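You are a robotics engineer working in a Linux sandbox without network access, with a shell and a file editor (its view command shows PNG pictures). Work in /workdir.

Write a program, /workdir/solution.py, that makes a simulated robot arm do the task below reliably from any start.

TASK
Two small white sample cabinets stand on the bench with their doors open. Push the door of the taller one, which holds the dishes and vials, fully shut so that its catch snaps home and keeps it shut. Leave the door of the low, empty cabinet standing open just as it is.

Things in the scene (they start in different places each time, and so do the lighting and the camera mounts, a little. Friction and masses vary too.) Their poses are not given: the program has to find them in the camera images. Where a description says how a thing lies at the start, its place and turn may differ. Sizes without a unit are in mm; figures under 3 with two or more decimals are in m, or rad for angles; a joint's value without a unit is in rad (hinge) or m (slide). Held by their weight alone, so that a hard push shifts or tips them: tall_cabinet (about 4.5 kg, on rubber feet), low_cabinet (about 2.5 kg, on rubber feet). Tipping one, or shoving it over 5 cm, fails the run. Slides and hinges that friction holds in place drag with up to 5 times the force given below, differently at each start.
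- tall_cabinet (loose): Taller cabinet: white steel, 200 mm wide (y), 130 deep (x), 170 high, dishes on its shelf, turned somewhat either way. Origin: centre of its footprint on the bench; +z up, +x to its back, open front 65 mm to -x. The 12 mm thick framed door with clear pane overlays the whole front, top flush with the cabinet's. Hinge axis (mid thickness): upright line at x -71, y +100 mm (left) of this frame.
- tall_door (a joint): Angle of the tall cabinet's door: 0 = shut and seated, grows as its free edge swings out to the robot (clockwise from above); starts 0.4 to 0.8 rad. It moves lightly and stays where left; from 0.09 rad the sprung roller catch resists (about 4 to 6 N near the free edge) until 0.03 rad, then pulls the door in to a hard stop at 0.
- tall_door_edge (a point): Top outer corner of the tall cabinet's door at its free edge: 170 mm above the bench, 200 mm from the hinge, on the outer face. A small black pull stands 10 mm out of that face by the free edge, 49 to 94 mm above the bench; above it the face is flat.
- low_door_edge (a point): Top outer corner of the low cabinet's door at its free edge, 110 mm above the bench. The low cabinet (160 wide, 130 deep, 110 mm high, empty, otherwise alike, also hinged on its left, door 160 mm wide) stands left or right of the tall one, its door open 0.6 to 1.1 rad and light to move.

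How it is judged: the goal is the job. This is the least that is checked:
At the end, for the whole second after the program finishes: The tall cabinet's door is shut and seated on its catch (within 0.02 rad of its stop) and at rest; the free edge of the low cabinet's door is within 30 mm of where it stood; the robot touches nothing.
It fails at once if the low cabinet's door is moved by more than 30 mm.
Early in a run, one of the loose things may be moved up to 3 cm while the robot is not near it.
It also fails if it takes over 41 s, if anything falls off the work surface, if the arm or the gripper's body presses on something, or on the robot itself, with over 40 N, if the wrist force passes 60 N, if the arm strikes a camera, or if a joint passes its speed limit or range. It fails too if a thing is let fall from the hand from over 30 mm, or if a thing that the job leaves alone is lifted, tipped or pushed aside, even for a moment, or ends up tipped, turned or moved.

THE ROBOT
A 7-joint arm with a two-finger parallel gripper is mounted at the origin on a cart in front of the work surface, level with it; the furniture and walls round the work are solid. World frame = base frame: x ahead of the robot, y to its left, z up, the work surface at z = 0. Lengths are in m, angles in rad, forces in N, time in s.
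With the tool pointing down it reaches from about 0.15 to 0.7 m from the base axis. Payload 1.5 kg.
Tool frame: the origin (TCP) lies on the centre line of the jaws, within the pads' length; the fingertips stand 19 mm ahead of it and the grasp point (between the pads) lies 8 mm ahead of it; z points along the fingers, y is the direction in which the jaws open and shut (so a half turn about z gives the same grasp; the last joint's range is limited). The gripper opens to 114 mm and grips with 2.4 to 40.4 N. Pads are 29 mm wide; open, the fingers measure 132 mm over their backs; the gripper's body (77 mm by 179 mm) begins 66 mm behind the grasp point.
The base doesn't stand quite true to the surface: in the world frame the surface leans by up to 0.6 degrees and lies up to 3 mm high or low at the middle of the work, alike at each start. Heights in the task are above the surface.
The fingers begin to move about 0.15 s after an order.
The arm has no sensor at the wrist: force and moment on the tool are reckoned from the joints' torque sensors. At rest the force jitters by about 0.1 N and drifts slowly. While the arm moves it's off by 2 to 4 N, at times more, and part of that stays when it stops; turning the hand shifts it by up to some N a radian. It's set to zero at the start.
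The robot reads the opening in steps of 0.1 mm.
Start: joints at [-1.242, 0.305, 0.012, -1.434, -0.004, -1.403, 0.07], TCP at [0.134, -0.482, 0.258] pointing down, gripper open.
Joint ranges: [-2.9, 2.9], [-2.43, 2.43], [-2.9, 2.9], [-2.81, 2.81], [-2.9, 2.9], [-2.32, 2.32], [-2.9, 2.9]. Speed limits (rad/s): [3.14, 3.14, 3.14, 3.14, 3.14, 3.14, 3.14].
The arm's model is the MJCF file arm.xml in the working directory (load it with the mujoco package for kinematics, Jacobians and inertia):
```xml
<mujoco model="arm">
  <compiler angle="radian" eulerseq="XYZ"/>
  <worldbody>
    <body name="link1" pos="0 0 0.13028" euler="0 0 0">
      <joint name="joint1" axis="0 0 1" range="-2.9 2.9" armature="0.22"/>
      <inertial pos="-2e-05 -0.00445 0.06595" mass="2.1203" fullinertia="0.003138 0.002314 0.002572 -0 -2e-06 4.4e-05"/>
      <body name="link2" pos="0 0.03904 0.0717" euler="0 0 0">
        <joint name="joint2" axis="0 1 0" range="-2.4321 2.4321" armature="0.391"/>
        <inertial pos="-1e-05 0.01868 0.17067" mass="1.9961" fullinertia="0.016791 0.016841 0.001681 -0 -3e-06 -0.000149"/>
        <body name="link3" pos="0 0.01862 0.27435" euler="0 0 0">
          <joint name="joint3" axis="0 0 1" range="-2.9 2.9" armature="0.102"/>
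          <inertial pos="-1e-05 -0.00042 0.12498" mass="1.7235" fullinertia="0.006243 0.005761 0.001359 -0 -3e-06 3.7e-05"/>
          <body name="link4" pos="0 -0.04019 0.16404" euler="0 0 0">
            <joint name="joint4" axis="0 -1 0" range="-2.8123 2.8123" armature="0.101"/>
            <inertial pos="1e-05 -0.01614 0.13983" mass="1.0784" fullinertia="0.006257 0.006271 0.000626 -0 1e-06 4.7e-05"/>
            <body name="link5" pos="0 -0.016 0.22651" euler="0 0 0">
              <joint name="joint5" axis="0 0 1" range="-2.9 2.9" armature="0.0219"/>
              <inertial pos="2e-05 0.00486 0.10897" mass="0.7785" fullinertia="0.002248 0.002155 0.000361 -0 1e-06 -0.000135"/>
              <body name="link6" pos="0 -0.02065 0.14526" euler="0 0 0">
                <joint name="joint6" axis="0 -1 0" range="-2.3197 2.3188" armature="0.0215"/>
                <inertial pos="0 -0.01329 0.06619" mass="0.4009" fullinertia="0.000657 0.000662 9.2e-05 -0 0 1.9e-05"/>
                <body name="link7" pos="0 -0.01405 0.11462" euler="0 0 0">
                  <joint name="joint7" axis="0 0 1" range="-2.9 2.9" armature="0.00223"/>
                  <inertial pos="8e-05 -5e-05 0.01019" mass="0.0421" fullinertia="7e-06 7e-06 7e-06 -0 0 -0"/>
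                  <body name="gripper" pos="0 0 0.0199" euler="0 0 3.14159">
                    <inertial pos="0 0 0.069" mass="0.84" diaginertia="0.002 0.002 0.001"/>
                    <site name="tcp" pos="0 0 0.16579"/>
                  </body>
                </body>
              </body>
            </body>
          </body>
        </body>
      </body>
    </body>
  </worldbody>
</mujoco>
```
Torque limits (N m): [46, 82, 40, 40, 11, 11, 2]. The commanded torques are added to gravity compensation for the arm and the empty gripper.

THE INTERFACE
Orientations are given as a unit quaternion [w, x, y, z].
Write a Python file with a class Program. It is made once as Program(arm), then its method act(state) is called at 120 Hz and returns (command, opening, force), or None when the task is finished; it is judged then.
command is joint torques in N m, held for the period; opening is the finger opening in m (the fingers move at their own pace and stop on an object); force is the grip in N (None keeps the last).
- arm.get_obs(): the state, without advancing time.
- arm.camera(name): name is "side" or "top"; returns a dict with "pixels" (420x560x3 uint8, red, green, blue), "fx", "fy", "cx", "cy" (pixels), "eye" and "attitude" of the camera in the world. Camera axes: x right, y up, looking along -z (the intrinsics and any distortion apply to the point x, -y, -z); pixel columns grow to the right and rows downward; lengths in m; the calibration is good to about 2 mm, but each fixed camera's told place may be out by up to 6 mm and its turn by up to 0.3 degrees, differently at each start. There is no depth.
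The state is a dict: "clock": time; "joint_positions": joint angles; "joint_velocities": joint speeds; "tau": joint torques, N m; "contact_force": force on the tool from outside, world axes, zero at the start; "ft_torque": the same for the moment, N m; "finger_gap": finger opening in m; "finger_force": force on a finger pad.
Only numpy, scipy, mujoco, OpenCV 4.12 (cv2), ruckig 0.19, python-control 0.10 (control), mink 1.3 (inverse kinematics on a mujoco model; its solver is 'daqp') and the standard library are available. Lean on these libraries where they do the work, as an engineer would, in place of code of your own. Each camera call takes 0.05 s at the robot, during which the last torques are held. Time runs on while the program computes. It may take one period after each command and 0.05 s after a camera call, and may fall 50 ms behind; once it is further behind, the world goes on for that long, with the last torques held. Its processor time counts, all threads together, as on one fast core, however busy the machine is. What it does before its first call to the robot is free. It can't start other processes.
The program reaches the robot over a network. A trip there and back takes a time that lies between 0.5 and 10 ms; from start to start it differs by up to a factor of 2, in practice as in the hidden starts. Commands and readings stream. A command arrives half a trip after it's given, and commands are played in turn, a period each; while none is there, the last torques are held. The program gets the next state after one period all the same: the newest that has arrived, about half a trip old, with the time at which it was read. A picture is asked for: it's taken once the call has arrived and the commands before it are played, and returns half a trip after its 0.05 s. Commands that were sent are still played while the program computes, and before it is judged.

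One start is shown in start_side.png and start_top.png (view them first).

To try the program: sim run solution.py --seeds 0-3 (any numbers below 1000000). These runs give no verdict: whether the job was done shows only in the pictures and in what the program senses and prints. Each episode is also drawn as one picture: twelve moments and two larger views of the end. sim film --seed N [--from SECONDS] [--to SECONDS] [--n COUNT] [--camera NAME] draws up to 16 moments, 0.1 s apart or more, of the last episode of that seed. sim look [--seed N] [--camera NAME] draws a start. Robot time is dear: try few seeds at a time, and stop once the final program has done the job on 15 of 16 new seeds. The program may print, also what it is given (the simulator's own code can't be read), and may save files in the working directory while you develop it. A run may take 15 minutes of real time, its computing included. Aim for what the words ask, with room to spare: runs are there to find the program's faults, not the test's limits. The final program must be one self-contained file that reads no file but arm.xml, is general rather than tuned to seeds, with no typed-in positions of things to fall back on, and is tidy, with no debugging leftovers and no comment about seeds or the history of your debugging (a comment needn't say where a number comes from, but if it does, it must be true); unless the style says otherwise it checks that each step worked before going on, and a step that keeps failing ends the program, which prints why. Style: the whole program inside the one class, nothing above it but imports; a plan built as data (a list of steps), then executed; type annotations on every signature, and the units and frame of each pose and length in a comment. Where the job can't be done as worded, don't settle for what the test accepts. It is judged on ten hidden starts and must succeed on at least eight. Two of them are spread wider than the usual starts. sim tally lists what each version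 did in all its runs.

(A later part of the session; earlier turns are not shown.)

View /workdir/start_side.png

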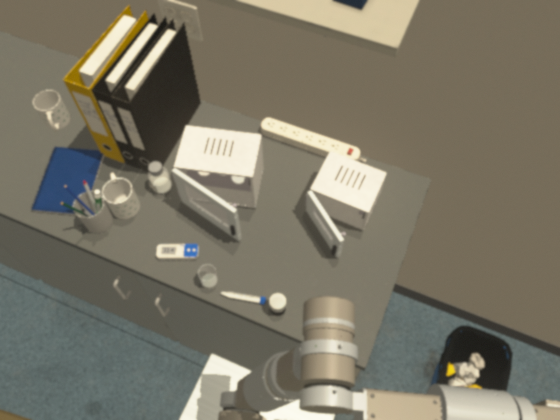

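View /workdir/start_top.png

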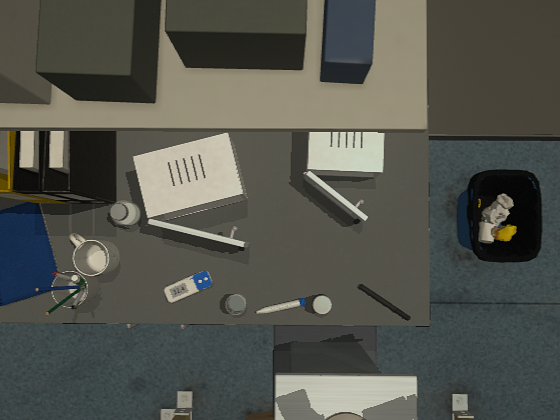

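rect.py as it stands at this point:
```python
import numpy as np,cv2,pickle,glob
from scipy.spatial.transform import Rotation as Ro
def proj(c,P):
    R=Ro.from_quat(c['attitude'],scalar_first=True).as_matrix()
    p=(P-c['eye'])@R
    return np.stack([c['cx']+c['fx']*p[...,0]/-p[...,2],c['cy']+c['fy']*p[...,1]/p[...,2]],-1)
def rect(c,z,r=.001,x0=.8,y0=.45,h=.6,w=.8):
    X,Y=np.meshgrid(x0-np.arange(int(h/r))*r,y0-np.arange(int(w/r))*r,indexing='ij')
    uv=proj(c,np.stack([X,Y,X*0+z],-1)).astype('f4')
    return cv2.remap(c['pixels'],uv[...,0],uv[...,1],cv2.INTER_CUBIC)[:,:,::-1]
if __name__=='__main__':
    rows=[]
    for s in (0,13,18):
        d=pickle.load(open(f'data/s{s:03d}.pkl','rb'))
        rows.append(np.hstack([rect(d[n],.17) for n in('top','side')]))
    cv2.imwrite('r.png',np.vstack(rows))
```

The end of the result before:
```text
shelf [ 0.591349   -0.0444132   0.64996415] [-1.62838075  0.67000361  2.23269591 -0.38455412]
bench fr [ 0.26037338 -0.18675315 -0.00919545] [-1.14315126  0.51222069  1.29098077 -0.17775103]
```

```bash
cd /workdir; cat > solution.py <<'E'
from collections.abc import Callable, Iterator
from typing import Any

import cv2
import mink
import mujoco
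import numpy as np
import ruckig
from scipy.optimize import minimize
from scipy.spatial.transform import Rotation


class Program:
    """Shuts the tall cabinet's door by pushing it with the closed fingertips.

    The cabinet is found by fitting the outline of its roof and door top to both cameras. The
    fingertips stay above the height of the low cabinet throughout, so they cannot meet its door.

    A "pose" of the cabinet is [x, y, yaw, door]: its origin in m and its turn in rad, in the world
    frame, and the door's angle in rad (0 = shut).
    A "place" of the hand is [angle, gap, height]: the fingertips stand `gap` m outside the face the
    door would have at `angle` rad, `height` m above the bench.
    """

    class StepFailed(Exception):
        """A step's check did not pass."""

    DT = 1 / 120  # s, control period

    # Tall cabinet: m, in its own frame (+x to its back, +y left, +z up).
    HALF_DEPTH, HALF_WIDTH, HEIGHT = 0.065, 0.100, 0.170
    HINGE = np.array([-0.071, 0.100])
    DOOR_WIDTH, DOOR_HALF_THICKNESS = 0.200, 0.006

    # Vision: pictures are resampled onto the level plane of the roof.
    MAP_CORNER = np.array([0.15, -0.35])  # m, world x, y of the map's first cell
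    MAP_SIZE = np.array([0.72, 0.92])  # m, along world x, y
    MAP_CELL = 0.002  # m
    MIN_FIT = 0.35  # mean edge strength (0 to 1) below which an outline is not believed
    MOVED = 0.005  # m, shift of the outline that counts as a move
    SHUT = 0.02  # rad, door angle that counts as shut

    # Pushing.
    TIP_AHEAD = 0.019  # m, fingertips ahead of the TCP along tool z
    PAD_HALF_WIDTH = 0.0145  # m, along tool x
    PUSH_RADIUS = 0.178  # m, from the hinge along the door
    PUSH_HEIGHT = 0.150  # m above the bench: over the pull and over the low cabinet
    HOVER_HEIGHT = 0.230  # m above the bench
    STANDOFF = 0.040  # m, outside the door's face
    BEFORE_CATCH = 0.16  # rad, door angle at which the slow push begins
    PAST_STOP = -0.12  # rad, farthest the slow push is aimed
    SEAT_FORCE = 10.0  # N, more than the catch needs and less than tips the cabinet
    BUMP_FORCE = 12.0  # N, stops any other move

    # Joint servo.
    KP = np.array([900.0, 1200.0, 600.0, 700.0, 120.0, 140.0, 15.0])  # N m / rad
    KD = np.array([45.0, 55.0, 22.0, 25.0, 2.2, 3.2, 0.15])  # N m s / rad
    KI = 3.0  # 1 / s, as a share of KP
    TORQUE_LIMIT = np.array([46.0, 82.0, 40.0, 40.0, 11.0, 11.0, 2.0])  # N m

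    SETTLE_TIME = 4.0  # s, the scene is left this long to come to rest
    ATTEMPTS = 3
    LAST_START = 26.0  # s, no attempt begun later would end in time

    def __init__(self, arm: Any) -> None:
        self.arm = arm
        self.model = mujoco.MjModel.from_xml_path("arm.xml")
        self.data = mujoco.MjData(self.model)
        self.ik = mink.Configuration(self.model)
        self.ik_limits = [mink.ConfigurationLimit(self.model, min_distance_from_limits=0.1)]
        self.tool_task = mink.FrameTask("tcp", "site", position_cost=1.0, orientation_cost=0.3)
        self.posture_task = mink.PostureTask(self.model, cost=[0, 0, 0.01, 0, 0, 0, 0])
        self.posture_task.set_target(np.zeros(7))

        self.state = arm.get_obs()
        self.home = np.array(self.state["joint_positions"])  # rad, out of both cameras' way
        self.q_ref = self.home.copy()  # rad
        self.integral = np.zeros(7)  # N m
        self.force = np.zeros(3)  # N, world axes, smoothed
        self.pose = np.zeros(4)  # the cabinet's pose, from both cameras
        self.top_pose = np.zeros(4)  # the same as the top camera alone sees it
        self.place = np.zeros(3)  # the hand's commanded place
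        self.torques = self.execute()

    def act(self, state: dict[str, Any]) -> tuple[np.ndarray, float, float] | None:
        self.state = state
        self.force += 0.2 * (np.asarray(state["contact_force"]) - self.force)
        torque = next(self.torques, None)
        return None if torque is None else (torque, 0.0, 20.0)

    # ------------------------------------------------------------------ plan

    def plan(self) -> list[tuple[str, Callable[[], Iterator[np.ndarray]]]]:
        """One attempt, as named steps; each yields joint torques and raises StepFailed."""
        return [
            ("find the cabinet", self.find_cabinet),
            ("go above the door", self.go_above_door),
            ("check the cabinet has stayed", self.check_unmoved),
            ("lower the hand", self.lower_hand),
            ("swing the door to", self.swing_door),
            ("seat the door", self.seat_door),
            ("withdraw", self.withdraw),
            ("check the door is shut", self.check_shut),
        ]

    def execute(self) -> Iterator[np.ndarray]:
        """Runs the plan; after a failed step, withdraws and starts again from a fresh look."""
        yield from self.hold(self.SETTLE_TIME)
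        for _ in range(self.ATTEMPTS):
            for name, step in self.plan():
                try:
                    yield from step()
                except self.StepFailed as why:
                    print(f"{self.state['clock']:.1f} s: could not {name}: {why}")
                    break
            else:
                print(f"{self.state['clock']:.1f} s: the door is shut")
                return
            yield from self.withdraw()
            if self.state["clock"] > self.LAST_START:
                break
        print("giving up: no attempts or no time left")

    # ----------------------------------------------------------------- steps

    def find_cabinet(self) -> Iterator[np.ndarray]:
        yield from self.hold(0.2)
        self.pose, self.top_pose = self.locate()
        print(f"cabinet [x, y, yaw, door] = {self.pose.round(3)}")

    def go_above_door(self) -> Iterator[np.ndarray]:
        if abs(self.state["finger_gap"]) > 0.005:
            raise self.StepFailed("the fingers have not closed")
        place = np.array([self.pose[3], self.STANDOFF, self.HOVER_HEIGHT])
        seed = self.home.copy()
        seed[0] = np.arctan2(self.pose[1], self.pose[0])
        yield from self.move_joints(self.solve(place, seed, 40))
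        self.place = place
        yield from self.hold(0.2)
        self.check_arrived()

    def check_unmoved(self) -> Iterator[np.ndarray]:
        edges = self.edge_maps("top")
        (pose,), fit = self.refine([edges], self.top_pose)
        shift = np.abs(self.outline(pose)[0] - self.outline(self.top_pose)[0]).max()
        print(f"DBG recheck {shift:.4f} {fit:.2f}")
        yield from self.hold(0.2)
        if shift > self.MOVED or fit < self.MIN_FIT:
            raise self.StepFailed("it is no longer where it was seen")

    def lower_hand(self) -> Iterator[np.ndarray]:
        yield from self.guarded_move([self.pose[3], self.STANDOFF, self.PUSH_HEIGHT], 0.10)
        self.check_arrived()

    def swing_door(self) -> Iterator[np.ndarray]:
        angle = max(self.pose[3], self.BEFORE_CATCH)
        yield from self.guarded_move([angle, 0.0, self.PUSH_HEIGHT], 0.04)
        yield from self.guarded_move([self.BEFORE_CATCH, 0.0, self.PUSH_HEIGHT], 0.05)
        self.check_arrived()

    def seat_door(self) -> Iterator[np.ndarray]:
        """Pushes slowly through the catch until the door's hard stop is felt."""
        yield from self.hold(0.2)
        bias = self.force.copy()
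        outward = self.door_axes(self.pose[2], 0.0)[1]
        for torque in self.move_hand([self.PAST_STOP, 0.0, self.PUSH_HEIGHT], 0.014):
            yield torque
            if (self.force - bias)[:2] @ outward > self.SEAT_FORCE:
                print(f"stop felt at {self.place[0]:.3f} rad")
                return
        raise self.StepFailed("no hard stop was felt")

    def withdraw(self) -> Iterator[np.ndarray]:
        """Backs off the door, rises and returns to the start."""
        if self.place.any():
            angle, _, height = self.place
            yield from self.move_hand([angle, self.STANDOFF, height], 0.10)
            yield from self.move_hand([angle, self.STANDOFF, self.HOVER_HEIGHT], 0.15)
            self.place = np.zeros(3)
        yield from self.move_joints(self.home)

    def check_shut(self) -> Iterator[np.ndarray]:
        yield from self.find_cabinet()
        yield from self.hold(0.2)
        if abs(self.pose[3]) > self.SHUT:
            raise self.StepFailed(f"it stands at {self.pose[3]:.3f} rad")

    def check_arrived(self) -> None:
        self.ik.update(np.asarray(self.state["joint_positions"]))
        tcp = self.ik.get_transform_frame_to_world("tcp", "site").translation()  # m, world
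        miss = np.linalg.norm(tcp - self.tool_pose(self.place).translation())  # m
        if miss > 0.008:
            raise self.StepFailed(f"the hand is {1000 * miss:.0f} mm off its goal")

    # ---------------------------------------------------------------- vision

    @staticmethod
    def door_axes(yaw: float, angle: float) -> tuple[np.ndarray, np.ndarray]:
        """World x, y unit vectors: along the door from its hinge, and out of its outer face."""
        c, s = np.cos(yaw - angle), np.sin(yaw - angle)
        return np.array([s, -c]), np.array([-c, -s])

    def hinge(self, pose: np.ndarray) -> np.ndarray:
        """The hinge axis: m, world x, y."""
        left, back = (-axis for axis in self.door_axes(pose[2], 0.0))
        return pose[:2] + self.HINGE[0] * back + self.HINGE[1] * left

    def outline(self, pose: np.ndarray) -> tuple[np.ndarray, np.ndarray]:
        """Points round the roof and door top (m, world x, y) and their normals into the white."""
        right, front = self.door_axes(pose[2], 0.0)
        along, out = self.door_axes(pose[2], pose[3])
        centre, door = pose[:2], self.hinge(pose) + along * self.DOOR_WIDTH / 2
        depth, width = front * self.HALF_DEPTH, right * self.HALF_WIDTH
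        length, thickness = along * self.DOOR_WIDTH / 2, out * self.DOOR_HALF_THICKNESS
        sides = [  # middle, half extent, inward normal, number of points
            (centre - depth, width, front, 20),
            (centre + depth, width, -front, 20),
            (centre - width, depth, right, 14),
            (centre + width, depth, -right, 14),
            (door + thickness, length, -out, 20),
            (door - thickness, length, out, 20),
            (door + length, thickness / 2, -along, 4),
        ]
        middle, extent, normal, count = (np.array(column) for column in zip(*sides))
        spread = np.concatenate([(np.arange(n) + 0.5) * 2 / n - 1 for n in count])[:, None]
        middle, extent, normal = (np.repeat(a, count, axis=0) for a in (middle, extent, normal))
        return middle + spread * extent, normal

    def edge_maps(self, name: str) -> list[np.ndarray]:
        """Takes a picture; returns its brightness gradient on the roof's plane, coarse and fine."""
        camera = self.arm.camera(name)
        x, y = (np.arange(0, size, self.MAP_CELL) for size in self.MAP_SIZE)
        to_camera = Rotation.from_quat(camera["attitude"], scalar_first=True).as_matrix().T
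        corner = np.r_[self.MAP_CORNER, self.HEIGHT] - camera["eye"]
        plane = np.array([[0, self.MAP_CELL, corner[0]], [self.MAP_CELL, 0, corner[1]], [0, 0, corner[2]]])
        lens = np.array([[camera["fx"], 0, -camera["cx"]], [0, -camera["fy"], -camera["cy"]], [0, 0, -1]])
        grey = cv2.cvtColor(camera["pixels"], cv2.COLOR_RGB2GRAY).astype(np.float32)
        flat = cv2.warpPerspective(
            grey, lens @ to_camera @ plane, (len(y), len(x)),
            flags=cv2.INTER_LINEAR | cv2.WARP_INVERSE_MAP, borderMode=cv2.BORDER_REPLICATE,
        )
        dark, white = np.percentile(flat[::4, ::4], [30, 98])
        flat = np.maximum(flat, np.float32(dark)) / np.float32(max(white - dark, 1.0))
        maps = []
        for blur in (2.2, 0.8):  # cells
            smooth = cv2.GaussianBlur(flat, (0, 0), blur)
            gradient = np.dstack(np.gradient(smooth))
            maps.append(gradient / (np.linalg.norm(gradient, axis=2, keepdims=True) + 0.2 / (blur + 1)))
        return maps

    def fit(self, edges: np.ndarray, pose: np.ndarray) -> float:
        """Mean strength of the edges under the outline at this pose."""
        points, normals = self.outline(pose)
        cells = ((points - self.MAP_CORNER) / self.MAP_CELL).astype(np.float32)
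        found = cv2.remap(edges, cells[None, :, 1], cells[None, :, 0], cv2.INTER_LINEAR)[0]
        return float((found * normals).sum(axis=1).mean())
E
```

```bash
cd /workdir; cat >> solution.py <<'E'

    def search(self, edges: np.ndarray) -> np.ndarray:
        """The best pose on a coarse grid: the roof by template matching, then the door's angle."""
        cell, half = 2 * self.MAP_CELL, 32  # m; cells from the template's middle to its border
        coarse = np.ascontiguousarray(edges[::2, ::2])
        roofs = []
        for yaw in np.arange(-1.0, 1.01, 0.05):
            points, normals = (a[: self.ROOF_POINTS] for a in self.outline(np.array([0, 0, yaw, 0])))
            template = np.zeros((2 * half + 1, 2 * half + 1, 2), np.float32)
            template[tuple(np.round(points / cell + half).astype(int).T)] = normals
            _, score, _, (column, row) = cv2.minMaxLoc(cv2.matchTemplate(coarse, template, cv2.TM_CCORR))
            roofs.append((score, *(self.MAP_CORNER + cell * (np.array([row, column]) + half)), yaw))
        poses = [np.r_[roof[1:], door] for roof in sorted(roofs)[-6:] for door in np.arange(0, 1.1, 0.03)]
        return max(poses, key=lambda pose: self.fit(edges, pose))

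    def refine(self, views: list[list[np.ndarray]], guess: np.ndarray) -> tuple[np.ndarray, float]:
        """Fits the outline to the views; returns one pose for each, and the weakest view's fit.

        The views share the turn and the door's angle, but each has its own x, y, because the
        cameras' told places are a little out.
        """
        def poses(v: np.ndarray) -> np.ndarray:
            return np.array([np.r_[xy, v[:2]] for xy in v[2:].reshape(-1, 2)])

        def fits(v: np.ndarray, level: int) -> list[float]:
            return [self.fit(view[level], pose) for view, pose in zip(views, poses(v))]

        v = np.r_[guess[2:], np.tile(guess[:2], len(views))]
        step = np.r_[0.02, 0.02, np.full(2 * len(views), 0.003)]  # rad, rad, m...
        for level in (0, 1):
            simplex = np.vstack([v, v + np.diag(step / (1 + level))])
            v = minimize(
                lambda u: -sum(fits(u, level)), v, method="Nelder-Mead",
                options={"initial_simplex": simplex, "xatol": 5e-4, "fatol": 1e-3, "maxfev": 200},
            ).x
        return poses(v), min(fits(v, 1))

    def locate(self) -> tuple[np.ndarray, np.ndarray]:
        """The cabinet's pose as the mean of both cameras, and from the top camera alone."""
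        top, side = self.edge_maps("top"), self.edge_maps("side")
        poses, fit = self.refine([top, side], self.search(top[0] + side[0]))
        print(f"DBG fit {fit:.2f} {(poses[0]-poses[1])[:2].round(4)}")
        if fit < self.MIN_FIT:
            raise self.StepFailed(f"its outline fits too poorly ({fit:.2f})")
        return poses.mean(axis=0), poses[0]

    # ---------------------------------------------------------------- motion

    def tool_pose(self, place: np.ndarray) -> mink.SE3:
        """The TCP's pose (m, world) for a place of the hand.

        The hand faces the door with its jaw axis level. It leans back from the door, the more so
        the farther out it works, which keeps the wrist within reach and away from the wall shelf.
        """
        angle, gap, height = place
        along, out = self.door_axes(self.pose[2], angle)
        face = self.hinge(self.pose) + self.PUSH_RADIUS * along + self.DOOR_HALF_THICKNESS * out
        lean = np.interp(np.linalg.norm(face), [0.35, 0.65], [0.35, 0.70])  # rad from upright
        turn = Rotation.from_euler("ZY", [self.pose[2] - angle, np.pi - lean]).as_matrix()
        leading_edge = np.r_[face + gap * out, height]
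        tcp = leading_edge - turn @ [-self.PAD_HALF_WIDTH, 0.0, self.TIP_AHEAD]
        return mink.SE3.from_rotation_and_translation(mink.SO3.from_matrix(turn), tcp)

    def solve(self, place: np.ndarray, seed: np.ndarray, rounds: int) -> np.ndarray:
        """Joint angles (rad) that bring the hand to a place, starting from `seed`."""
        self.ik.update(seed)
        self.tool_task.set_target(self.tool_pose(place))
        for _ in range(rounds):
            change = mink.solve_ik(
                self.ik, [self.tool_task, self.posture_task], 1.0, "daqp", 1e-4, limits=self.ik_limits
            )
            self.ik.integrate_inplace(change / max(1.0, np.abs(change).max() / 0.2), 1.0)
        return self.ik.q.copy()

    def profile(
        self, start: np.ndarray, goal: np.ndarray, speed: np.ndarray, acceleration: np.ndarray
    ) -> Iterator[np.ndarray]:
        """A smooth straight move from rest to rest, one point for each period."""
        request = ruckig.InputParameter(len(start))
        request.current_position, request.target_position = list(start), list(goal)
        request.max_velocity, request.max_acceleration = list(speed), list(acceleration)
        request.max_jerk = list(8 * acceleration)
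        request.synchronization = ruckig.Synchronization.Phase
        trajectory = ruckig.Trajectory(len(start))
        ruckig.Ruckig(len(start)).calculate(request, trajectory)
        for t in np.arange(0.0, trajectory.duration, self.DT):
            yield np.array(trajectory.at_time(t + self.DT)[0])

    def move_joints(self, goal: np.ndarray) -> Iterator[np.ndarray]:
        """Moves to joint angles (rad)."""
        for q in self.profile(self.q_ref, goal, np.full(7, 1.2), np.full(7, 2.5)):
            yield self.servo(q)

    def move_hand(self, goal: list[float], speed: float) -> Iterator[np.ndarray]:
        """Moves to a place, the fingertips going at `speed` m/s."""
        scale = np.array([1 / self.PUSH_RADIUS, 1.0, 1.0])
        for self.place in self.profile(self.place, np.array(goal), speed * scale, 0.4 * scale):
            yield self.servo(self.solve(self.place, self.q_ref, 1))

    def guarded_move(self, goal: list[float], speed: float) -> Iterator[np.ndarray]:
        """Like move_hand, but fails when the hand meets something."""
        bias = self.force.copy()
        for torque in self.move_hand(goal, speed):
            yield torque
            if np.linalg.norm(self.force - bias) > self.BUMP_FORCE:
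                raise self.StepFailed("the hand met something")

    def hold(self, duration: float) -> Iterator[np.ndarray]:
        """Stays still for `duration` s."""
        for _ in range(round(duration / self.DT)):
            yield self.servo(self.q_ref)

    def servo(self, q_ref: np.ndarray) -> np.ndarray:
        """Joint torques (N m) that track the next reference angles (rad)."""
        speed_ref = (q_ref - self.q_ref) / self.DT
        self.q_ref = q_ref
        error = q_ref - self.state["joint_positions"]
        bound = 0.08 * self.TORQUE_LIMIT
        self.integral = np.clip(self.integral + self.KI * self.KP * error * self.DT, -bound, bound)
        torque = self.KP * error + self.KD * (speed_ref - self.state["joint_velocities"]) + self.integral
        return np.clip(torque, -0.5 * self.TORQUE_LIMIT, 0.5 * self.TORQUE_LIMIT)
E
sed -i 's/^    MIN_FIT = /    ROOF_POINTS = 68  # the first points of the outline, which lie on the roof\n    MIN_FIT = /' solution.py
cat > off.py <<'E'
import sys,time,glob,pickle,numpy as np,cv2
from solution import Program
from rect import proj
import mujoco
class A:
    def get_obs(s): return {'joint_positions':np.array([-1.242,0.305,0.012,-1.434,-0.004,-1.403,0.07])}
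    def camera(s,n): return s.d[n]
a=A();p=Program(a);tiles=[]
def draw(c,pose):
    im=cv2.resize(c['pixels'][:,:,::-1],None,fx=2,fy=2,interpolation=cv2.INTER_CUBIC)
    P=p.outline(pose)[0];uv=proj(c,np.c_[P,np.full(len(P),.17)])*2+.5
    for u in uv: cv2.circle(im,tuple(np.round(u).astype(int)),1,(0,0,255),-1)
    m=uv.mean(0).astype(int);im=np.pad(im,((130,130),(130,130),(0,0)))
    return im[m[1]:m[1]+260,m[0]:m[0]+260]
if __name__=='__main__':
  for f in sorted(glob.glob(sys.argv[1])):
    a.d=pickle.load(open(f,'rb'));t=time.process_time()
    po,top=p.locate();print(f,po.round(3),round(time.process_time()-t,2))
    tiles.append(np.hstack([draw(a.d['top'],top),draw(a.d['side'],2*po-top)]))
  while len(tiles)%4: tiles.append(tiles[0]*0)
  cv2.imwrite('r.png',np.vstack([np.hstack(tiles[i:i+4]) for i in range(0,len(tiles),4)]))
E
python off.py 'data/s*'
```

View /workdir/r.png

```text
DBG fit 0.60 [ 0.012  -0.0014]
data/s000.pkl [ 0.593  0.183 -0.304  0.775] 0.39
DBG fit 0.50 [-0.0024  0.012 ]
data/s001.pkl [0.642 0.015 0.197 0.731] 0.29
DBG fit 0.56 [-0.0015 -0.0072]
data/s002.pkl [0.638 0.329 0.251 0.68 ] 0.28
DBG fit 0.41 [-0.004  -0.0057]
data/s003.pkl [ 0.639 -0.026  0.334  0.592] 0.29
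DBG fit 0.54 [-0.0006  0.0027]
data/s004.pkl [ 0.624  0.253 -0.334  0.616] 0.28
DBG fit 0.57 [-0.0005 -0.0024]
data/s005.pkl [ 0.627  0.219 -0.264  0.776] 0.27
DBG fit 0.59 [-0.0048 -0.0058]
data/s006.pkl [0.612 0.043 0.584 0.576] 0.29
DBG fit 0.52 [ 0.0033 -0.0037]
data/s007.pkl [ 0.656  0.093 -0.093  0.591] 0.32
DBG fit 0.52 [0.0003 0.0063]
data/s008.pkl [0.639 0.152 0.214 0.765] 0.25
DBG fit 0.62 [ 0.0131 -0.0041]
data/s009.pkl [0.596 0.323 0.289 0.757] 0.26
DBG fit 0.57 [ 0.0019 -0.0061]
data/s010.pkl [0.572 0.289 0.449 0.698] 0.26
DBG fit 0.60 [-0.0141 -0.0056]
data/s011.pkl [ 0.527  0.208 -0.614  0.652] 0.24
DBG fit 0.53 [ 0.0038 -0.0003]
data/s012.pkl [0.642 0.206 0.453 0.632] 0.24
DBG fit 0.44 [0.0088 0.0023]
data/s013.pkl [ 0.679 -0.027  0.499  0.699] 0.28
DBG fit 0.52 [0.0008 0.007 ]
data/s014.pkl [ 0.632  0.21  -0.33   0.806] 0.34
DBG fit 0.40 [0.0008 0.0018]
data/s015.pkl [ 0.627  0.208 -0.197  0.722] 0.24
DBG fit 0.57 [-0.0074 -0.002 ]
data/s016.pkl [0.629 0.271 0.365 0.73 ] 0.24
DBG fit 0.63 [-0.002   0.0068]
data/s017.pkl [0.595 0.228 0.022 0.405] 0.23
DBG fit 0.48 [0.0035 0.0005]
data/s018.pkl [ 0.663  0.035 -0.09   0.46 ] 0.34
DBG fit 0.49 [-0.0003  0.0052]
data/s019.pkl [0.68  0.055 0.121 0.63 ] 0.27
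```

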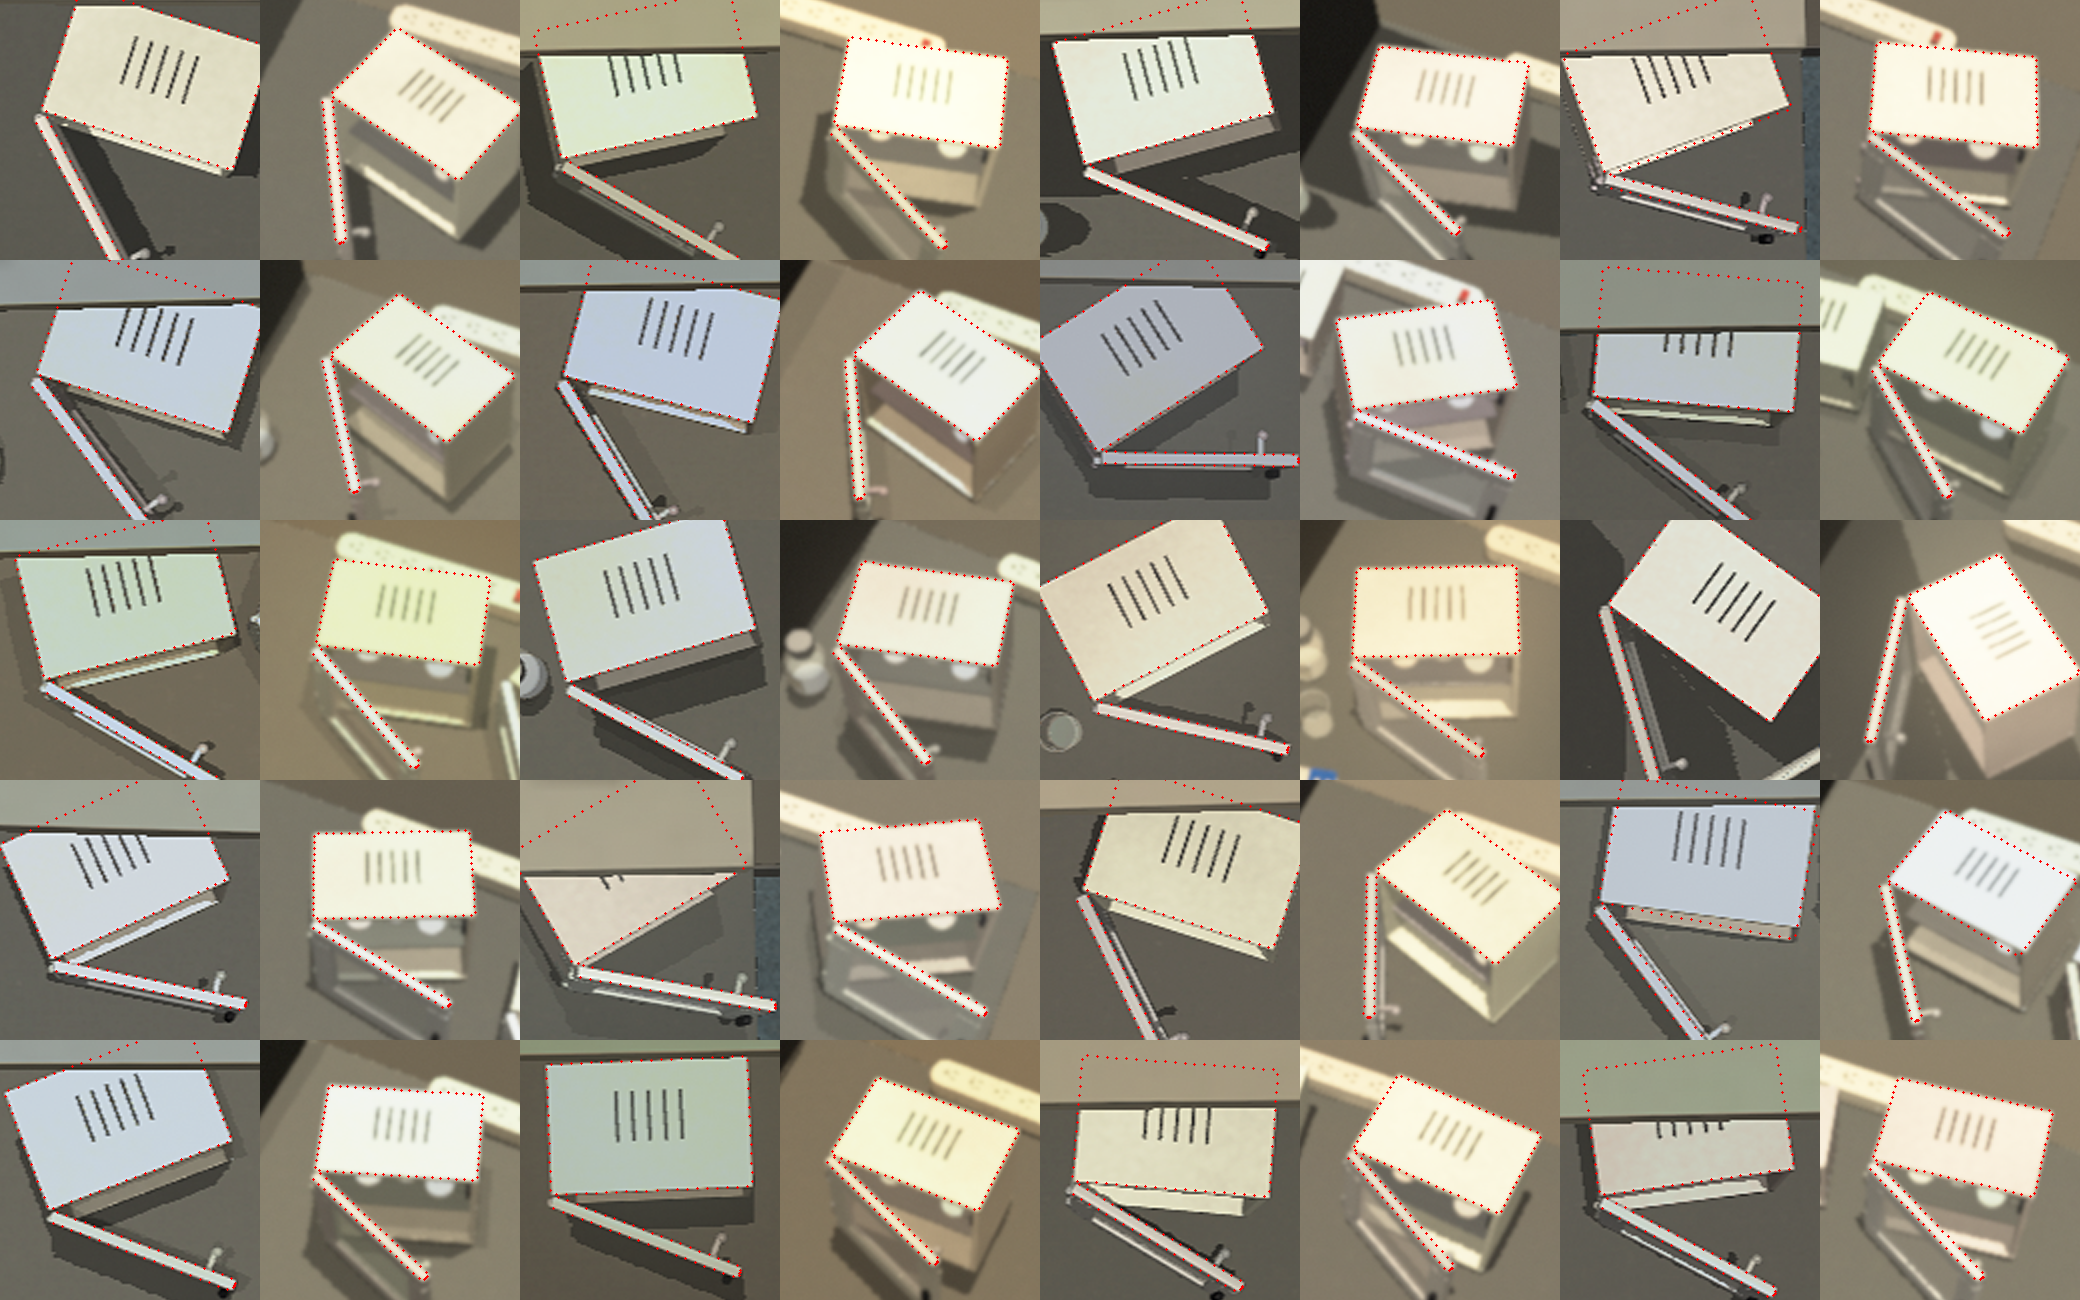

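```bash
cd /workdir; python - <<'E'
s=open('solution.py').read()
a=s.index("    def refine(");b=s.index("    # ---------------------------------------------------------------- motion")
s=s[:a]+'''    def refine(self, views: list[np.ndarray], guesses: np.ndarray) -> np.ndarray:
        """Fits the outline to edge maps, from a guessed pose for each; returns a pose for each.

        The views share the turn and the door's angle, but each has its own x, y, because the
        cameras' told places are a little out.
        """
        def poses(v: np.ndarray) -> np.ndarray:
            return np.array([np.r_[xy, v[:2]] for xy in v[2:].reshape(-1, 2)])

        def cost(v: np.ndarray) -> float:
            return -sum(self.fit(edges, pose) for edges, pose in zip(views, poses(v)))

        start = np.r_[guesses[0, 2:], guesses[:, :2].ravel()]
        step = np.r_[0.015, 0.015, np.full(2 * len(views), 0.002)]  # rad, rad, then m
        simplex = np.vstack([start, start + np.diag(step)])
        options = {"initial_simplex": simplex, "xatol": 5e-4, "fatol": 1e-3, "maxfev": 200}
        return poses(minimize(cost, start, method="Nelder-Mead", options=options).x)

    def register(self, edges: np.ndarray, pose: np.ndarray, reach: float) -> np.ndarray:
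        """The pose, shifted by up to `reach` m along world x and y to where it fits best."""
        points, normals = self.outline(pose)
        steps = np.arange(-reach, reach + 1e-6, self.MAP_CELL / 2)
        shifts = np.stack(np.meshgrid(steps, steps), axis=-1).reshape(-1, 1, 2)
        return pose + np.r_[shifts[self.strength(edges, points + shifts, normals).argmax(), 0], 0, 0]

    def locate(self) -> tuple[np.ndarray, np.ndarray]:
        """The cabinet's pose as the mean of both cameras, and from the top camera alone."""
        (top_coarse, top), (side_coarse, side) = self.edge_maps("top"), self.edge_maps("side")
        guess = self.register(side_coarse, self.search(top_coarse + side_coarse), self.CAMERA_SPREAD)
        guess = self.refine([side], self.refine([side_coarse], guess[None]))[0]
        poses = self.refine([top, side], np.array([self.register(top, guess, self.CAMERA_SPREAD), guess]))
        fit = min(self.fit(top, poses[0]), self.fit(side, poses[1]))
        print(f"DBG fit {self.fit(top, poses[0]):.2f} {self.fit(side, poses[1]):.2f} {(poses[0]-poses[1])[:2].round(4)}")
        if fit < self.MIN_FIT:
            raise self.StepFailed(f"its outline fits too poorly ({fit:.2f})")
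        return poses.mean(axis=0), poses[0]

'''+s[b:]
a=s.index("    def fit(");b=s.index("    def search(")
s=s[:a]+'''    def strength(self, edges: np.ndarray, points: np.ndarray, normals: np.ndarray) -> np.ndarray:
        """Mean strength of the edges across each row of points (m, world x, y)."""
        cells = ((points - self.MAP_CORNER) / self.MAP_CELL).astype(np.float32)
        found = cv2.remap(edges, cells[..., 1], cells[..., 0], cv2.INTER_LINEAR)
        return (found * normals).sum(axis=2).mean(axis=1)

    def fit(self, edges: np.ndarray, pose: np.ndarray) -> float:
        """Mean strength of the edges under the outline at this pose."""
        points, normals = self.outline(pose)
        return float(self.strength(edges, points[None], normals)[0])

'''+s[b:]
s=s.replace('''        edges = self.edge_maps("top")
        (pose,), fit = self.refine([edges], self.top_pose)
''','''        _, edges = self.edge_maps("top")
        pose = self.refine([edges], self.register(edges, self.top_pose, self.MAX_MOVE)[None])[0]
        fit = self.fit(edges, pose)
''')
s=s.replace("    MIN_FIT = 0.35","    CAMERA_SPREAD = 0.024  # m, most by which the two cameras disagree\n    MAX_MOVE = 0.036  # m, farthest a moved cabinet is looked for\n    MIN_FIT = 0.20")
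open('solution.py','w').write(s)
E
python off.py 'data/s*'
cat > stress.py <<'E'
from off import *
import io,contextlib,copy
rng=np.random.default_rng(0);w=[]
for f in sorted(glob.glob(sys.argv[1])):
    d=pickle.load(open(f,'rb'));a.d=d
    with contextlib.redirect_stdout(io.StringIO()):
        p0,_=p.locate();e=[]
        for k in range(6):
            a.d=copy.deepcopy(d);o=rng.uniform(-.006,.006,(2,2))
            for n,oo in zip(('top','side'),o):
                c=a.d[n];c['eye'][:2]+=oo;c['pixels']=np.clip(c['pixels']*rng.uniform(.6,1.25)+rng.normal(0,3,c['pixels'].shape),0,255).astype('u1')
            try: e.append(p.locate()[0]-p0-np.r_[o.mean(0),0,0])
            except Exception: e.append(np.ones(4))
    print(f,np.abs(e).max(0).round(4))
E
python stress.py 'data/s*'
```

```text
DBG fit 0.60 0.64 [ 0.0117 -0.0015]
data/s000.pkl [ 0.593  0.183 -0.302  0.776] 0.29
DBG fit 0.50 0.57 [-0.0024  0.0121]
data/s001.pkl [0.642 0.015 0.198 0.732] 0.27
DBG fit 0.56 0.61 [-0.0018 -0.0074]
data/s002.pkl [0.638 0.329 0.246 0.676] 0.28
DBG fit 0.45 0.60 [-0.0002 -0.0013]
data/s003.pkl [ 0.642 -0.025  0.333  0.614] 0.29
DBG fit 0.54 0.61 [-0.0007  0.0024]
data/s004.pkl [ 0.624  0.253 -0.332  0.618] 0.26
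DBG fit 0.57 0.57 [-0.0004 -0.0023]
data/s005.pkl [ 0.627  0.219 -0.263  0.778] 0.26
DBG fit 0.59 0.62 [-0.0047 -0.0056]
data/s006.pkl [0.613 0.043 0.586 0.579] 0.27
DBG fit 0.52 0.57 [ 0.0034 -0.0038]
data/s007.pkl [ 0.656  0.093 -0.088  0.596] 0.27
DBG fit 0.52 0.52 [0.0004 0.0062]
data/s008.pkl [0.638 0.152 0.21  0.76 ] 0.27
DBG fit 0.70 0.62 [ 0.0131 -0.004 ]
data/s009.pkl [0.596 0.323 0.288 0.758] 0.28
DBG fit 0.65 0.57 [ 0.0021 -0.006 ]
data/s010.pkl [0.572 0.289 0.449 0.698] 0.33
DBG fit 0.71 0.60 [-0.0141 -0.0056]
data/s011.pkl [ 0.527  0.208 -0.614  0.651] 0.28
DBG fit 0.53 0.54 [ 0.0036 -0.0004]
data/s012.pkl [0.642 0.206 0.452 0.628] 0.28
DBG fit 0.44 0.60 [0.0086 0.0023]
data/s013.pkl [ 0.679 -0.027  0.499  0.7  ] 0.28
DBG fit 0.52 0.56 [0.0008 0.0069]
data/s014.pkl [ 0.632  0.211 -0.329  0.806] 0.27
DBG fit 0.49 0.55 [0.0053 0.0032]
data/s015.pkl [ 0.633  0.208 -0.137  0.796] 0.27
DBG fit 0.60 0.57 [-0.0073 -0.002 ]
data/s016.pkl [0.629 0.271 0.366 0.731] 0.27
DBG fit 0.70 0.63 [-0.0022  0.0068]
data/s017.pkl [0.595 0.228 0.025 0.407] 0.26
DBG fit 0.48 0.57 [0.0034 0.0004]
data/s018.pkl [ 0.663  0.035 -0.094  0.457] 0.26
DBG fit 0.49 0.60 [-0.0002  0.005 ]
data/s019.pkl [0.68  0.055 0.119 0.628] 0.25
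data/s000.pkl [0.0001 0.0001 0.0023 0.003 ]
data/s001.pkl [0.0004 0.0002 0.0049 0.0046]
data/s002.pkl [0.0001 0.0003 0.0022 0.0016]
data/s003.pkl [0.0002 0.0001 0.0021 0.0015]
data/s004.pkl [0.0002 0.0002 0.0013 0.0037]
data/s005.pkl [0.0001 0.0002 0.0034 0.0025]
data/s006.pkl [0.0004 0.0002 0.0024 0.0053]
data/s007.pkl [0.0002 0.0001 0.0033 0.0038]
data/s008.pkl [0.     0.0004 0.0028 0.003 ]
data/s009.pkl [0.0001 0.0001 0.001  0.0022]
data/s010.pkl [0.0002 0.0007 0.0017 0.0036]
data/s011.pkl [0.0001 0.0001 0.0014 0.0035]
data/s012.pkl [0.0002 0.0002 0.0036 0.004 ]
data/s013.pkl [0.0002 0.0002 0.0023 0.0061]
data/s014.pkl [0.0001 0.0003 0.0016 0.0021]
data/s015.pkl [0.0003 0.0003 0.0048 0.0051]
data/s016.pkl [0.0002 0.0001 0.0039 0.0037]
data/s017.pkl [0.0002 0.0001 0.0028 0.0008]
data/s018.pkl [0.0001 0.0002 0.0013 0.0022]
data/s019.pkl [0.0002 0.0002 0.0023 0.0028]
```

```bash
cd /workdir; python - <<'E'
s=open('solution.py').read()
s=s.replace("[900.0, 1200.0, 600.0, 700.0, 120.0, 140.0, 15.0]","[350.0, 500.0, 150.0, 200.0, 22.0, 35.0, 2.5]")
s=s.replace("[45.0, 55.0, 22.0, 25.0, 2.2, 3.2, 0.15]","[18.0, 26.0, 7.0, 10.0, 1.1, 1.7, 0.12]")
s=s.replace("KI = 3.0","KI = 4.0").replace("bound = 0.08 *","bound = 0.3 *")
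s=s.replace("PAST_STOP = -0.12","PAST_STOP = -0.16")
open('solution.py','w').write(s)
E
cat > loc.py <<'E'
import numpy as np,mujoco,collections,io,contextlib,time
from solution import Program
q0=np.array([-1.242,0.305,0.012,-1.434,-0.004,-1.403,0.07])
def run(pose,delay,fr):
    m=mujoco.MjModel.from_xml_path('arm.xml');m.opt.gravity[:]=0;m.opt.timestep=1/960;m.dof_frictionloss[:]=fr*np.array([1,1,.6,.6,.2,.2,.04]);d=mujoco.MjData(m);d.qpos[:]=q0;mujoco.mj_forward(m,d)
    F=np.zeros(3)
    st=lambda:dict(clock=d.time,joint_positions=d.qpos.copy(),joint_velocities=d.qvel.copy(),contact_force=F.copy(),finger_gap=0)
    class A: get_obs=staticmethod(st)
    p=Program(A);p.SETTLE_TIME=.1;n=[0]
    def loc(): n[0]+=1; r=pose*[1,1,1,n[0]==1]; return r,r
    p.locate=loc;p.check_unmoved=lambda:iter(())
    buf=collections.deque([np.zeros(7)]*delay);L=[];out=p.door_axes(pose[2],0)[1];h=p.hinge(pose);tt=[]
    while 1:
        t=time.perf_counter();r=p.act(st());tt.append(time.perf_counter()-t)
        if r is None:break
        for k in range(8):
            buf.append(r[0]);R=d.site_xmat[0].reshape(3,3);tip=d.site_xpos[0]+R@[-.0145,0,.019]
            pen=.006-(tip[:2]-h)@out;F=np.r_[out,0]*max(0,pen)*8000*(tip[2]<.17)
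            d.qfrc_applied[:]=buf.popleft();mujoco.mj_applyFT(m,d,F,np.zeros(3),tip,m.nbody-1,d.qfrc_applied);mujoco.mj_step(m,d)
        L.append(np.r_[d.qpos,d.qvel,d.qpos-p.q_ref,tip[2],np.linalg.norm(F),(d.xpos[4]if d.xpos[4][0]>.45 else [0,0,0])[2],np.linalg.norm(d.xpos[6][:2]),tip[2] if not p.place.any() else 1])
    L=np.array(L);print(pose,delay,fr,'qmax',abs(L[:,:7]).max(0).round(1),'v',abs(L[:,7:14]).max().round(2),'e',abs(L[:,14:21]).max().round(3),'zmin %.3f F %.1f elb %.2f wr %.2f transit %.3f cpu %.3f'%(L[:,21].min(),L[:,22].max(),L[:,23].max(),L[:,24].min(),L[:,25].min(),max(tt)))
for pose in ([.527,.208,-.614,.8],[.70,-.06,.6,.7],[.6,.36,.5,.8],[.6,.36,-.6,.8],[.52,0,-.6,.8],[.72,.3,.6,.4]):
    for dl,fr in ((4,1),(20,0.1)): run(np.array(pose),dl,fr)
E
python loc.py
```

```text
cabinet [x, y, yaw, door] = [ 0.527  0.208 -0.614  0.8  ]
stop felt at -0.069 rad
cabinet [x, y, yaw, door] = [ 0.527  0.208 -0.614  0.   ]
15.8 s: the door is shut
[ 0.527  0.208 -0.614  0.8  ] 4 1 qmax [1.2 0.6 0.  2.  0.7 1.7 1.5] v 1.24 e 0.057 zmin 0.145 F 10.8 elb 0.00 wr 0.38 transit 0.228 cpu 0.009
cabinet [x, y, yaw, door] = [ 0.527  0.208 -0.614  0.8  ]
3.0 s: could not go above the door: the hand is 55 mm off its goal
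cabinet [x, y, yaw, door] = [ 0.527  0.208 -0.614  0.   ]
8.4 s: could not go above the door: the hand is 109 mm off its goal
cabinet [x, y, yaw, door] = [ 0.527  0.208 -0.614  0.   ]
13.7 s: could not go above the door: the hand is 220 mm off its goal
giving up: no attempts or no time left
[ 0.527  0.208 -0.614  0.8  ] 20 0.1 qmax [1.4 0.6 0.4 1.9 1.2 1.9 1.6] v 19.01 e 1.524 zmin 0.161 F 283.7 elb 0.00 wr 0.37 transit 0.161 cpu 0.008
cabinet [x, y, yaw, door] = [ 0.7  -0.06  0.6   0.7 ]
stop felt at -0.087 rad
cabinet [x, y, yaw, door] = [ 0.7  -0.06  0.6   0.  ]
15.4 s: the door is shut
[ 0.7  -0.06  0.6   0.7 ] 4 1 qmax [1.2 0.7 0.  2.  0.8 1.4 2.6] v 1.25 e 0.053 zmin 0.143 F 11.0 elb 0.00 wr 0.36 transit 0.218 cpu 0.009
cabinet [x, y, yaw, door] = [ 0.7  -0.06  0.6   0.7 ]
3.2 s: could not go above the door: the hand is 47 mm off its goal
cabinet [x, y, yaw, door] = [ 0.7  -0.06  0.6   0.  ]
8.3 s: could not go above the door: the hand is 27 mm off its goal
cabinet [x, y, yaw, door] = [ 0.7  -0.06  0.6   0.  ]
12.7 s: could not go above the door: the hand is 255 mm off its goal
giving up: no attempts or no time left
[ 0.7  -0.06  0.6   0.7 ] 20 0.1 qmax [1.5 0.6 0.3 2.  1.  1.8 2.8] v 11.44 e 0.612 zmin 0.179 F 0.0 elb 0.00 wr 0.35 transit 0.179 cpu 0.014
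cabinet [x, y, yaw, door] = [0.6  0.36 0.5  0.8 ]
stop felt at -0.062 rad
cabinet [x, y, yaw, door] = [0.6  0.36 0.5  0.  ]
15.9 s: the door is shut
[0.6  0.36 0.5  0.8 ] 4 1 qmax [1.3 0.3 2.  2.2 0.8 1.4 2.8] v 9.66 e 0.118 zmin 0.139 F 10.9 elb 0.00 wr 0.37 transit 0.167 cpu 0.008
cabinet [x, y, yaw, door] = [0.6  0.36 0.5  0.8 ]
3.0 s: could not go above the door: the hand is 29 mm off its goal
cabinet [x, y, yaw, door] = [0.6  0.36 0.5  0.  ]
8.8 s: could not go above the door: the hand is 95 mm off its goal
cabinet [x, y, yaw, door] = [0.6  0.36 0.5  0.  ]
14.9 s: could not go above the door: the hand is 149 mm off its goal
giving up: no attempts or no time left
[0.6  0.36 0.5  0.8 ] 20 0.1 qmax [1.4 0.4 0.9 2.  0.7 1.8 3. ] v 10.88 e 0.577 zmin 0.139 F 0.0 elb 0.00 wr 0.34 transit 0.139 cpu 0.013
cabinet [x, y, yaw, door] = [ 0.6   0.36 -0.6   0.8 ]
3.1 s: could not go above the door: the hand is 23 mm off its goal
cabinet [x, y, yaw, door] = [ 0.6   0.36 -0.6   0.  ]
stop felt at -0.084 rad
cabinet [x, y, yaw, door] = [ 0.6   0.36 -0.6   0.  ]
19.1 s: the door is shut
[ 0.6   0.36 -0.6   0.8 ] 4 1 qmax [1.2 1.2 0.2 1.6 0.8 2.2 1.3] v 1.25 e 0.047 zmin 0.143 F 11.6 elb 0.00 wr 0.50 transit 0.219 cpu 0.009
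cabinet [x, y, yaw, door] = [ 0.6   0.36 -0.6   0.8 ]
3.1 s: could not go above the door: the hand is 26 mm off its goal
cabinet [x, y, yaw, door] = [ 0.6   0.36 -0.6   0.  ]
8.6 s: could not go above the door: the hand is 37 mm off its goal
cabinet [x, y, yaw, door] = [ 0.6   0.36 -0.6   0.  ]
14.1 s: could not go above the door: the hand is 553 mm off its goal
giving up: no attempts or no time left
[ 0.6   0.36 -0.6   0.8 ] 20 0.1 qmax [3.3 1.9 3.5 3.3 4.1 3.1 4.3] v 190.44 e 5.589 zmin -0.443 F 5227.3 elb 0.00 wr 0.02 transit -0.443 cpu 0.009
cabinet [x, y, yaw, door] = [ 0.52  0.   -0.6   0.8 ]
stop felt at -0.058 rad
cabinet [x, y, yaw, door] = [ 0.52  0.   -0.6   0.  ]
15.3 s: the door is shut
[ 0.52  0.   -0.6   0.8 ] 4 1 qmax [1.2 0.3 0.  2.3 0.6 1.5 2. ] v 1.26 e 0.054 zmin 0.144 F 10.8 elb 0.00 wr 0.26 transit 0.229 cpu 0.008
cabinet [x, y, yaw, door] = [ 0.52  0.   -0.6   0.8 ]
2.8 s: could not go above the door: the hand is 21 mm off its goal
cabinet [x, y, yaw, door] = [ 0.52  0.   -0.6   0.  ]
7.7 s: could not go above the door: the hand is 137 mm off its goal
cabinet [x, y, yaw, door] = [ 0.52  0.   -0.6   0.  ]
12.7 s: could not go above the door: the hand is 48 mm off its goal
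giving up: no attempts or no time left
[ 0.52  0.   -0.6   0.8 ] 20 0.1 qmax [1.4 0.4 0.3 2.2 1.2 1.7 2.1] v 12.33 e 0.848 zmin 0.155 F 0.0 elb 0.00 wr 0.25 transit 0.155 cpu 0.010
cabinet [x, y, yaw, door] = [0.72 0.3  0.6  0.4 ]
stop felt at -0.064 rad
cabinet [x, y, yaw, door] = [0.72 0.3  0.6  0.  ]
15.3 s: the door is shut
[0.72 0.3  0.6  0.4 ] 4 1 qmax [1.2 0.7 1.7 2.1 1.  1.4 2.8] v 1.73 e 0.047 zmin 0.106 F 11.8 elb 0.00 wr 0.39 transit 0.106 cpu 0.011
cabinet [x, y, yaw, door] = [0.72 0.3  0.6  0.4 ]
3.4 s: could not go above the door: the hand is 19 mm off its goal
cabinet [x, y, yaw, door] = [0.72 0.3  0.6  0.  ]
9.3 s: could not go above the door: the hand is 224 mm off its goal
cabinet [x, y, yaw, door] = [0.72 0.3  0.6  0.  ]
14.8 s: could not go above the door: the hand is 83 mm off its goal
giving up: no attempts or no time left
[0.72 0.3  0.6  0.4 ] 20 0.1 qmax [1.5 0.4 0.5 2.  0.7 1.7 3. ] v 11.31 e 0.701 zmin 0.173 F 0.0 elb 0.00 wr 0.39 transit 0.173 cpu 0.011
```

```bash
cd /workdir; python - <<'E'
s=open('solution.py').read()
s=s.replace('''        turn = Rotation.from_euler("ZY", [self.pose[2] - angle, np.pi - lean]).as_matrix()
''','''        heading = 0.6 * (self.pose[2] - angle) + 0.4 * np.arctan2(face[1], face[0])  # rad, world
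        turn = Rotation.from_euler("ZYZ", [heading, np.pi - lean, np.pi]).as_matrix()
''').replace("[-self.PAD_HALF_WIDTH,","[self.PAD_HALF_WIDTH,")
s=s.replace('''        The hand faces the door with its jaw axis level. It leans back from the door, the more so
        the farther out it works, which keeps the wrist within reach and away from the wall shelf.''','''        The hand, its jaw axis level, faces between square to the door and straight out from the
        base. It leans back, the more so the farther out it works, which keeps the wrist within
        reach and away from the wall shelf.''')
open('solution.py','w').write(s)
import mujoco,numpy as np
m=mujoco.MjModel.from_xml_path('arm.xml');d=mujoco.MjData(m)
for q in ([-1.242,0.305,0.012,-1.434,-0.004,-1.403,0.07],[0,.1,0,-2,.3,-.7,0],[0,.7,0,-1.2,.3,-.6,0]):
    d.qpos[:]=q;mujoco.mj_forward(m,d);M=np.array([(lambda r,e:(mujoco.mj_mulM(m,d,r,e),r)[1])(np.zeros(7),e) for e in np.eye(7)])
    print(np.diag(M).round(3),(1/np.diag(np.linalg.inv(M))).round(3),d.site_xmat[0].round(2))
    for KD in ([18.0, 26.0, 7.0, 10.0, 1.1, 1.7, 0.12],[12,20,5,7,.8,1.3,.1]): print(np.sort(np.linalg.eigvals(np.linalg.inv(M)@np.diag(KD)).real).round())
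E
sed -i 's/tip=d.site_xpos\[0\]+R@\[-.0145/tip=d.site_xpos[0]+R@[.0145/' loc.py
```

```text
[0.846 1.648 0.458 0.46  0.063 0.061 0.003] [0.404 1.28  0.196 0.333 0.045 0.052 0.003] [ 0.27 -0.96 -0.   -0.96 -0.27  0.   -0.    0.   -1.  ]
[ 8. 13. 20. 31. 37. 48. 68.]
[ 6. 10. 15. 22. 31. 35. 47.]
[0.587 1.311 0.422 0.552 0.041 0.061 0.003] [0.318 1.184 0.215 0.373 0.032 0.044 0.003] [ 0.92 -0.15  0.35 -0.23 -0.96  0.19  0.31 -0.26 -0.92]
[11. 13. 21. 35. 41. 52. 75.]
[ 8. 10. 16. 26. 33. 39. 51.]
[1.54  2.047 0.547 0.561 0.037 0.061 0.003] [0.661 1.392 0.214 0.294 0.029 0.042 0.003] [ 0.79 -0.1   0.61 -0.24 -0.96  0.17  0.56 -0.28 -0.78]
[ 7.  9. 24. 34. 40. 54. 60.]
[ 5.  7. 18. 25. 32. 39. 44.]
```

```bash
cd /workdir; python - <<'E'
s=open('solution.py').read()
a=s.index("    # Joint servo.");b=s.index("    TORQUE_LIMIT")
s=s[:a]+'''    # Joint servo; the gains are scaled by the arm's inertia.
    KP, KD, KI = 380.0, 30.0, 1800.0  # 1/s^2, 1/s, 1/s^3
'''+s[b:]
a=s.index("        speed_ref = (q_ref")
s=s[:a]+'''        q, speed = self.state["joint_positions"], self.state["joint_velocities"]
        error = self.q_ref - q
        speed_ref = (q_ref - self.q_ref) / self.DT
        self.q_ref = q_ref
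        self.data.qpos[:] = q
        mujoco.mj_forward(self.model, self.data)
        inertia = np.zeros((7, 7))
        for row, unit in zip(inertia, np.eye(7)):
            mujoco.mj_mulM(self.model, self.data, row, unit)
        bound = 0.35 * self.TORQUE_LIMIT
        self.integral = np.clip(self.integral + inertia @ error * self.KI * self.DT, -bound, bound)
        torque = inertia @ (self.KP * error + self.KD * (speed_ref - speed)) + self.integral
        return np.clip(torque, -0.6 * self.TORQUE_LIMIT, 0.6 * self.TORQUE_LIMIT)
'''
s=s.replace("PAST_STOP = -0.16","PAST_STOP = -0.20")
open('solution.py','w').write(s)
E
python loc.py | grep -v cabinet
```

```text
stop felt at -0.054 rad
15.6 s: the door is shut
[ 0.527  0.208 -0.614  0.8  ] 4 1 qmax [1.2 0.4 0.  2.2 0.7 1.4 2. ] v 1.24 e 0.06 zmin 0.146 F 10.9 elb 0.00 wr 0.32 transit 0.224 cpu 0.009
stop felt at -0.036 rad
15.4 s: the door is shut
[ 0.527  0.208 -0.614  0.8  ] 20 0.1 qmax [1.2 0.4 0.  2.2 0.7 1.4 2. ] v 2.71 e 0.091 zmin 0.142 F 47.7 elb 0.00 wr 0.33 transit 0.224 cpu 0.008
stop felt at -0.053 rad
13.2 s: the door is shut
[ 0.7  -0.06  0.6   0.7 ] 4 1 qmax [1.2 0.5 0.  2.1 0.8 1.4 1.3] v 1.24 e 0.064 zmin 0.146 F 11.1 elb 0.00 wr 0.36 transit 0.218 cpu 0.009
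stop felt at -0.036 rad
13.0 s: the door is shut
[ 0.7  -0.06  0.6   0.7 ] 20 0.1 qmax [1.2 0.5 0.  2.1 0.9 1.4 1.3] v 2.42 e 0.08 zmin 0.141 F 51.0 elb 0.00 wr 0.36 transit 0.218 cpu 0.008
stop felt at -0.056 rad
15.1 s: the door is shut
[0.6  0.36 0.5  0.8 ] 4 1 qmax [1.2 0.3 0.  2.2 0.7 1.4 1.4] v 1.24 e 0.067 zmin 0.143 F 11.1 elb 0.00 wr 0.33 transit 0.218 cpu 0.008
stop felt at -0.037 rad
14.9 s: the door is shut
[0.6  0.36 0.5  0.8 ] 20 0.1 qmax [1.2 0.3 0.  2.2 0.7 1.4 1.4] v 3.09 e 0.113 zmin 0.132 F 56.8 elb 0.00 wr 0.33 transit 0.218 cpu 0.008
stop felt at -0.058 rad
15.9 s: the door is shut
[ 0.6   0.36 -0.6   0.8 ] 4 1 qmax [1.2 0.7 0.  1.9 0.9 1.5 2. ] v 1.24 e 0.044 zmin 0.147 F 10.9 elb 0.00 wr 0.45 transit 0.222 cpu 0.008
stop felt at -0.036 rad
15.6 s: the door is shut
[ 0.6   0.36 -0.6   0.8 ] 20 0.1 qmax [1.2 0.7 0.  1.9 0.9 1.5 2. ] v 2.01 e 0.062 zmin 0.142 F 47.7 elb 0.00 wr 0.45 transit 0.222 cpu 0.008
stop felt at -0.058 rad
14.9 s: the door is shut
[ 0.52  0.   -0.6   0.8 ] 4 1 qmax [1.2 0.3 0.  2.3 0.5 1.4 1.8] v 1.25 e 0.057 zmin 0.145 F 11.4 elb 0.00 wr 0.25 transit 0.230 cpu 0.008
stop felt at -0.036 rad
14.7 s: the door is shut
[ 0.52  0.   -0.6   0.8 ] 20 0.1 qmax [1.2 0.3 0.  2.3 0.5 1.4 1.8] v 2.47 e 0.084 zmin 0.140 F 48.8 elb 0.00 wr 0.25 transit 0.229 cpu 0.008
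stop felt at -0.056 rad
13.0 s: the door is shut
[0.72 0.3  0.6  0.4 ] 4 1 qmax [1.2 0.5 0.  2.1 0.6 1.4 0.8] v 1.26 e 0.053 zmin 0.144 F 11.6 elb 0.00 wr 0.39 transit 0.217 cpu 0.008
stop felt at -0.037 rad
12.8 s: the door is shut
[0.72 0.3  0.6  0.4 ] 20 0.1 qmax [1.2 0.5 0.  2.1 0.6 1.4 0.7] v 2.5 e 0.087 zmin 0.137 F 54.0 elb 0.00 wr 0.39 transit 0.217 cpu 0.008
```

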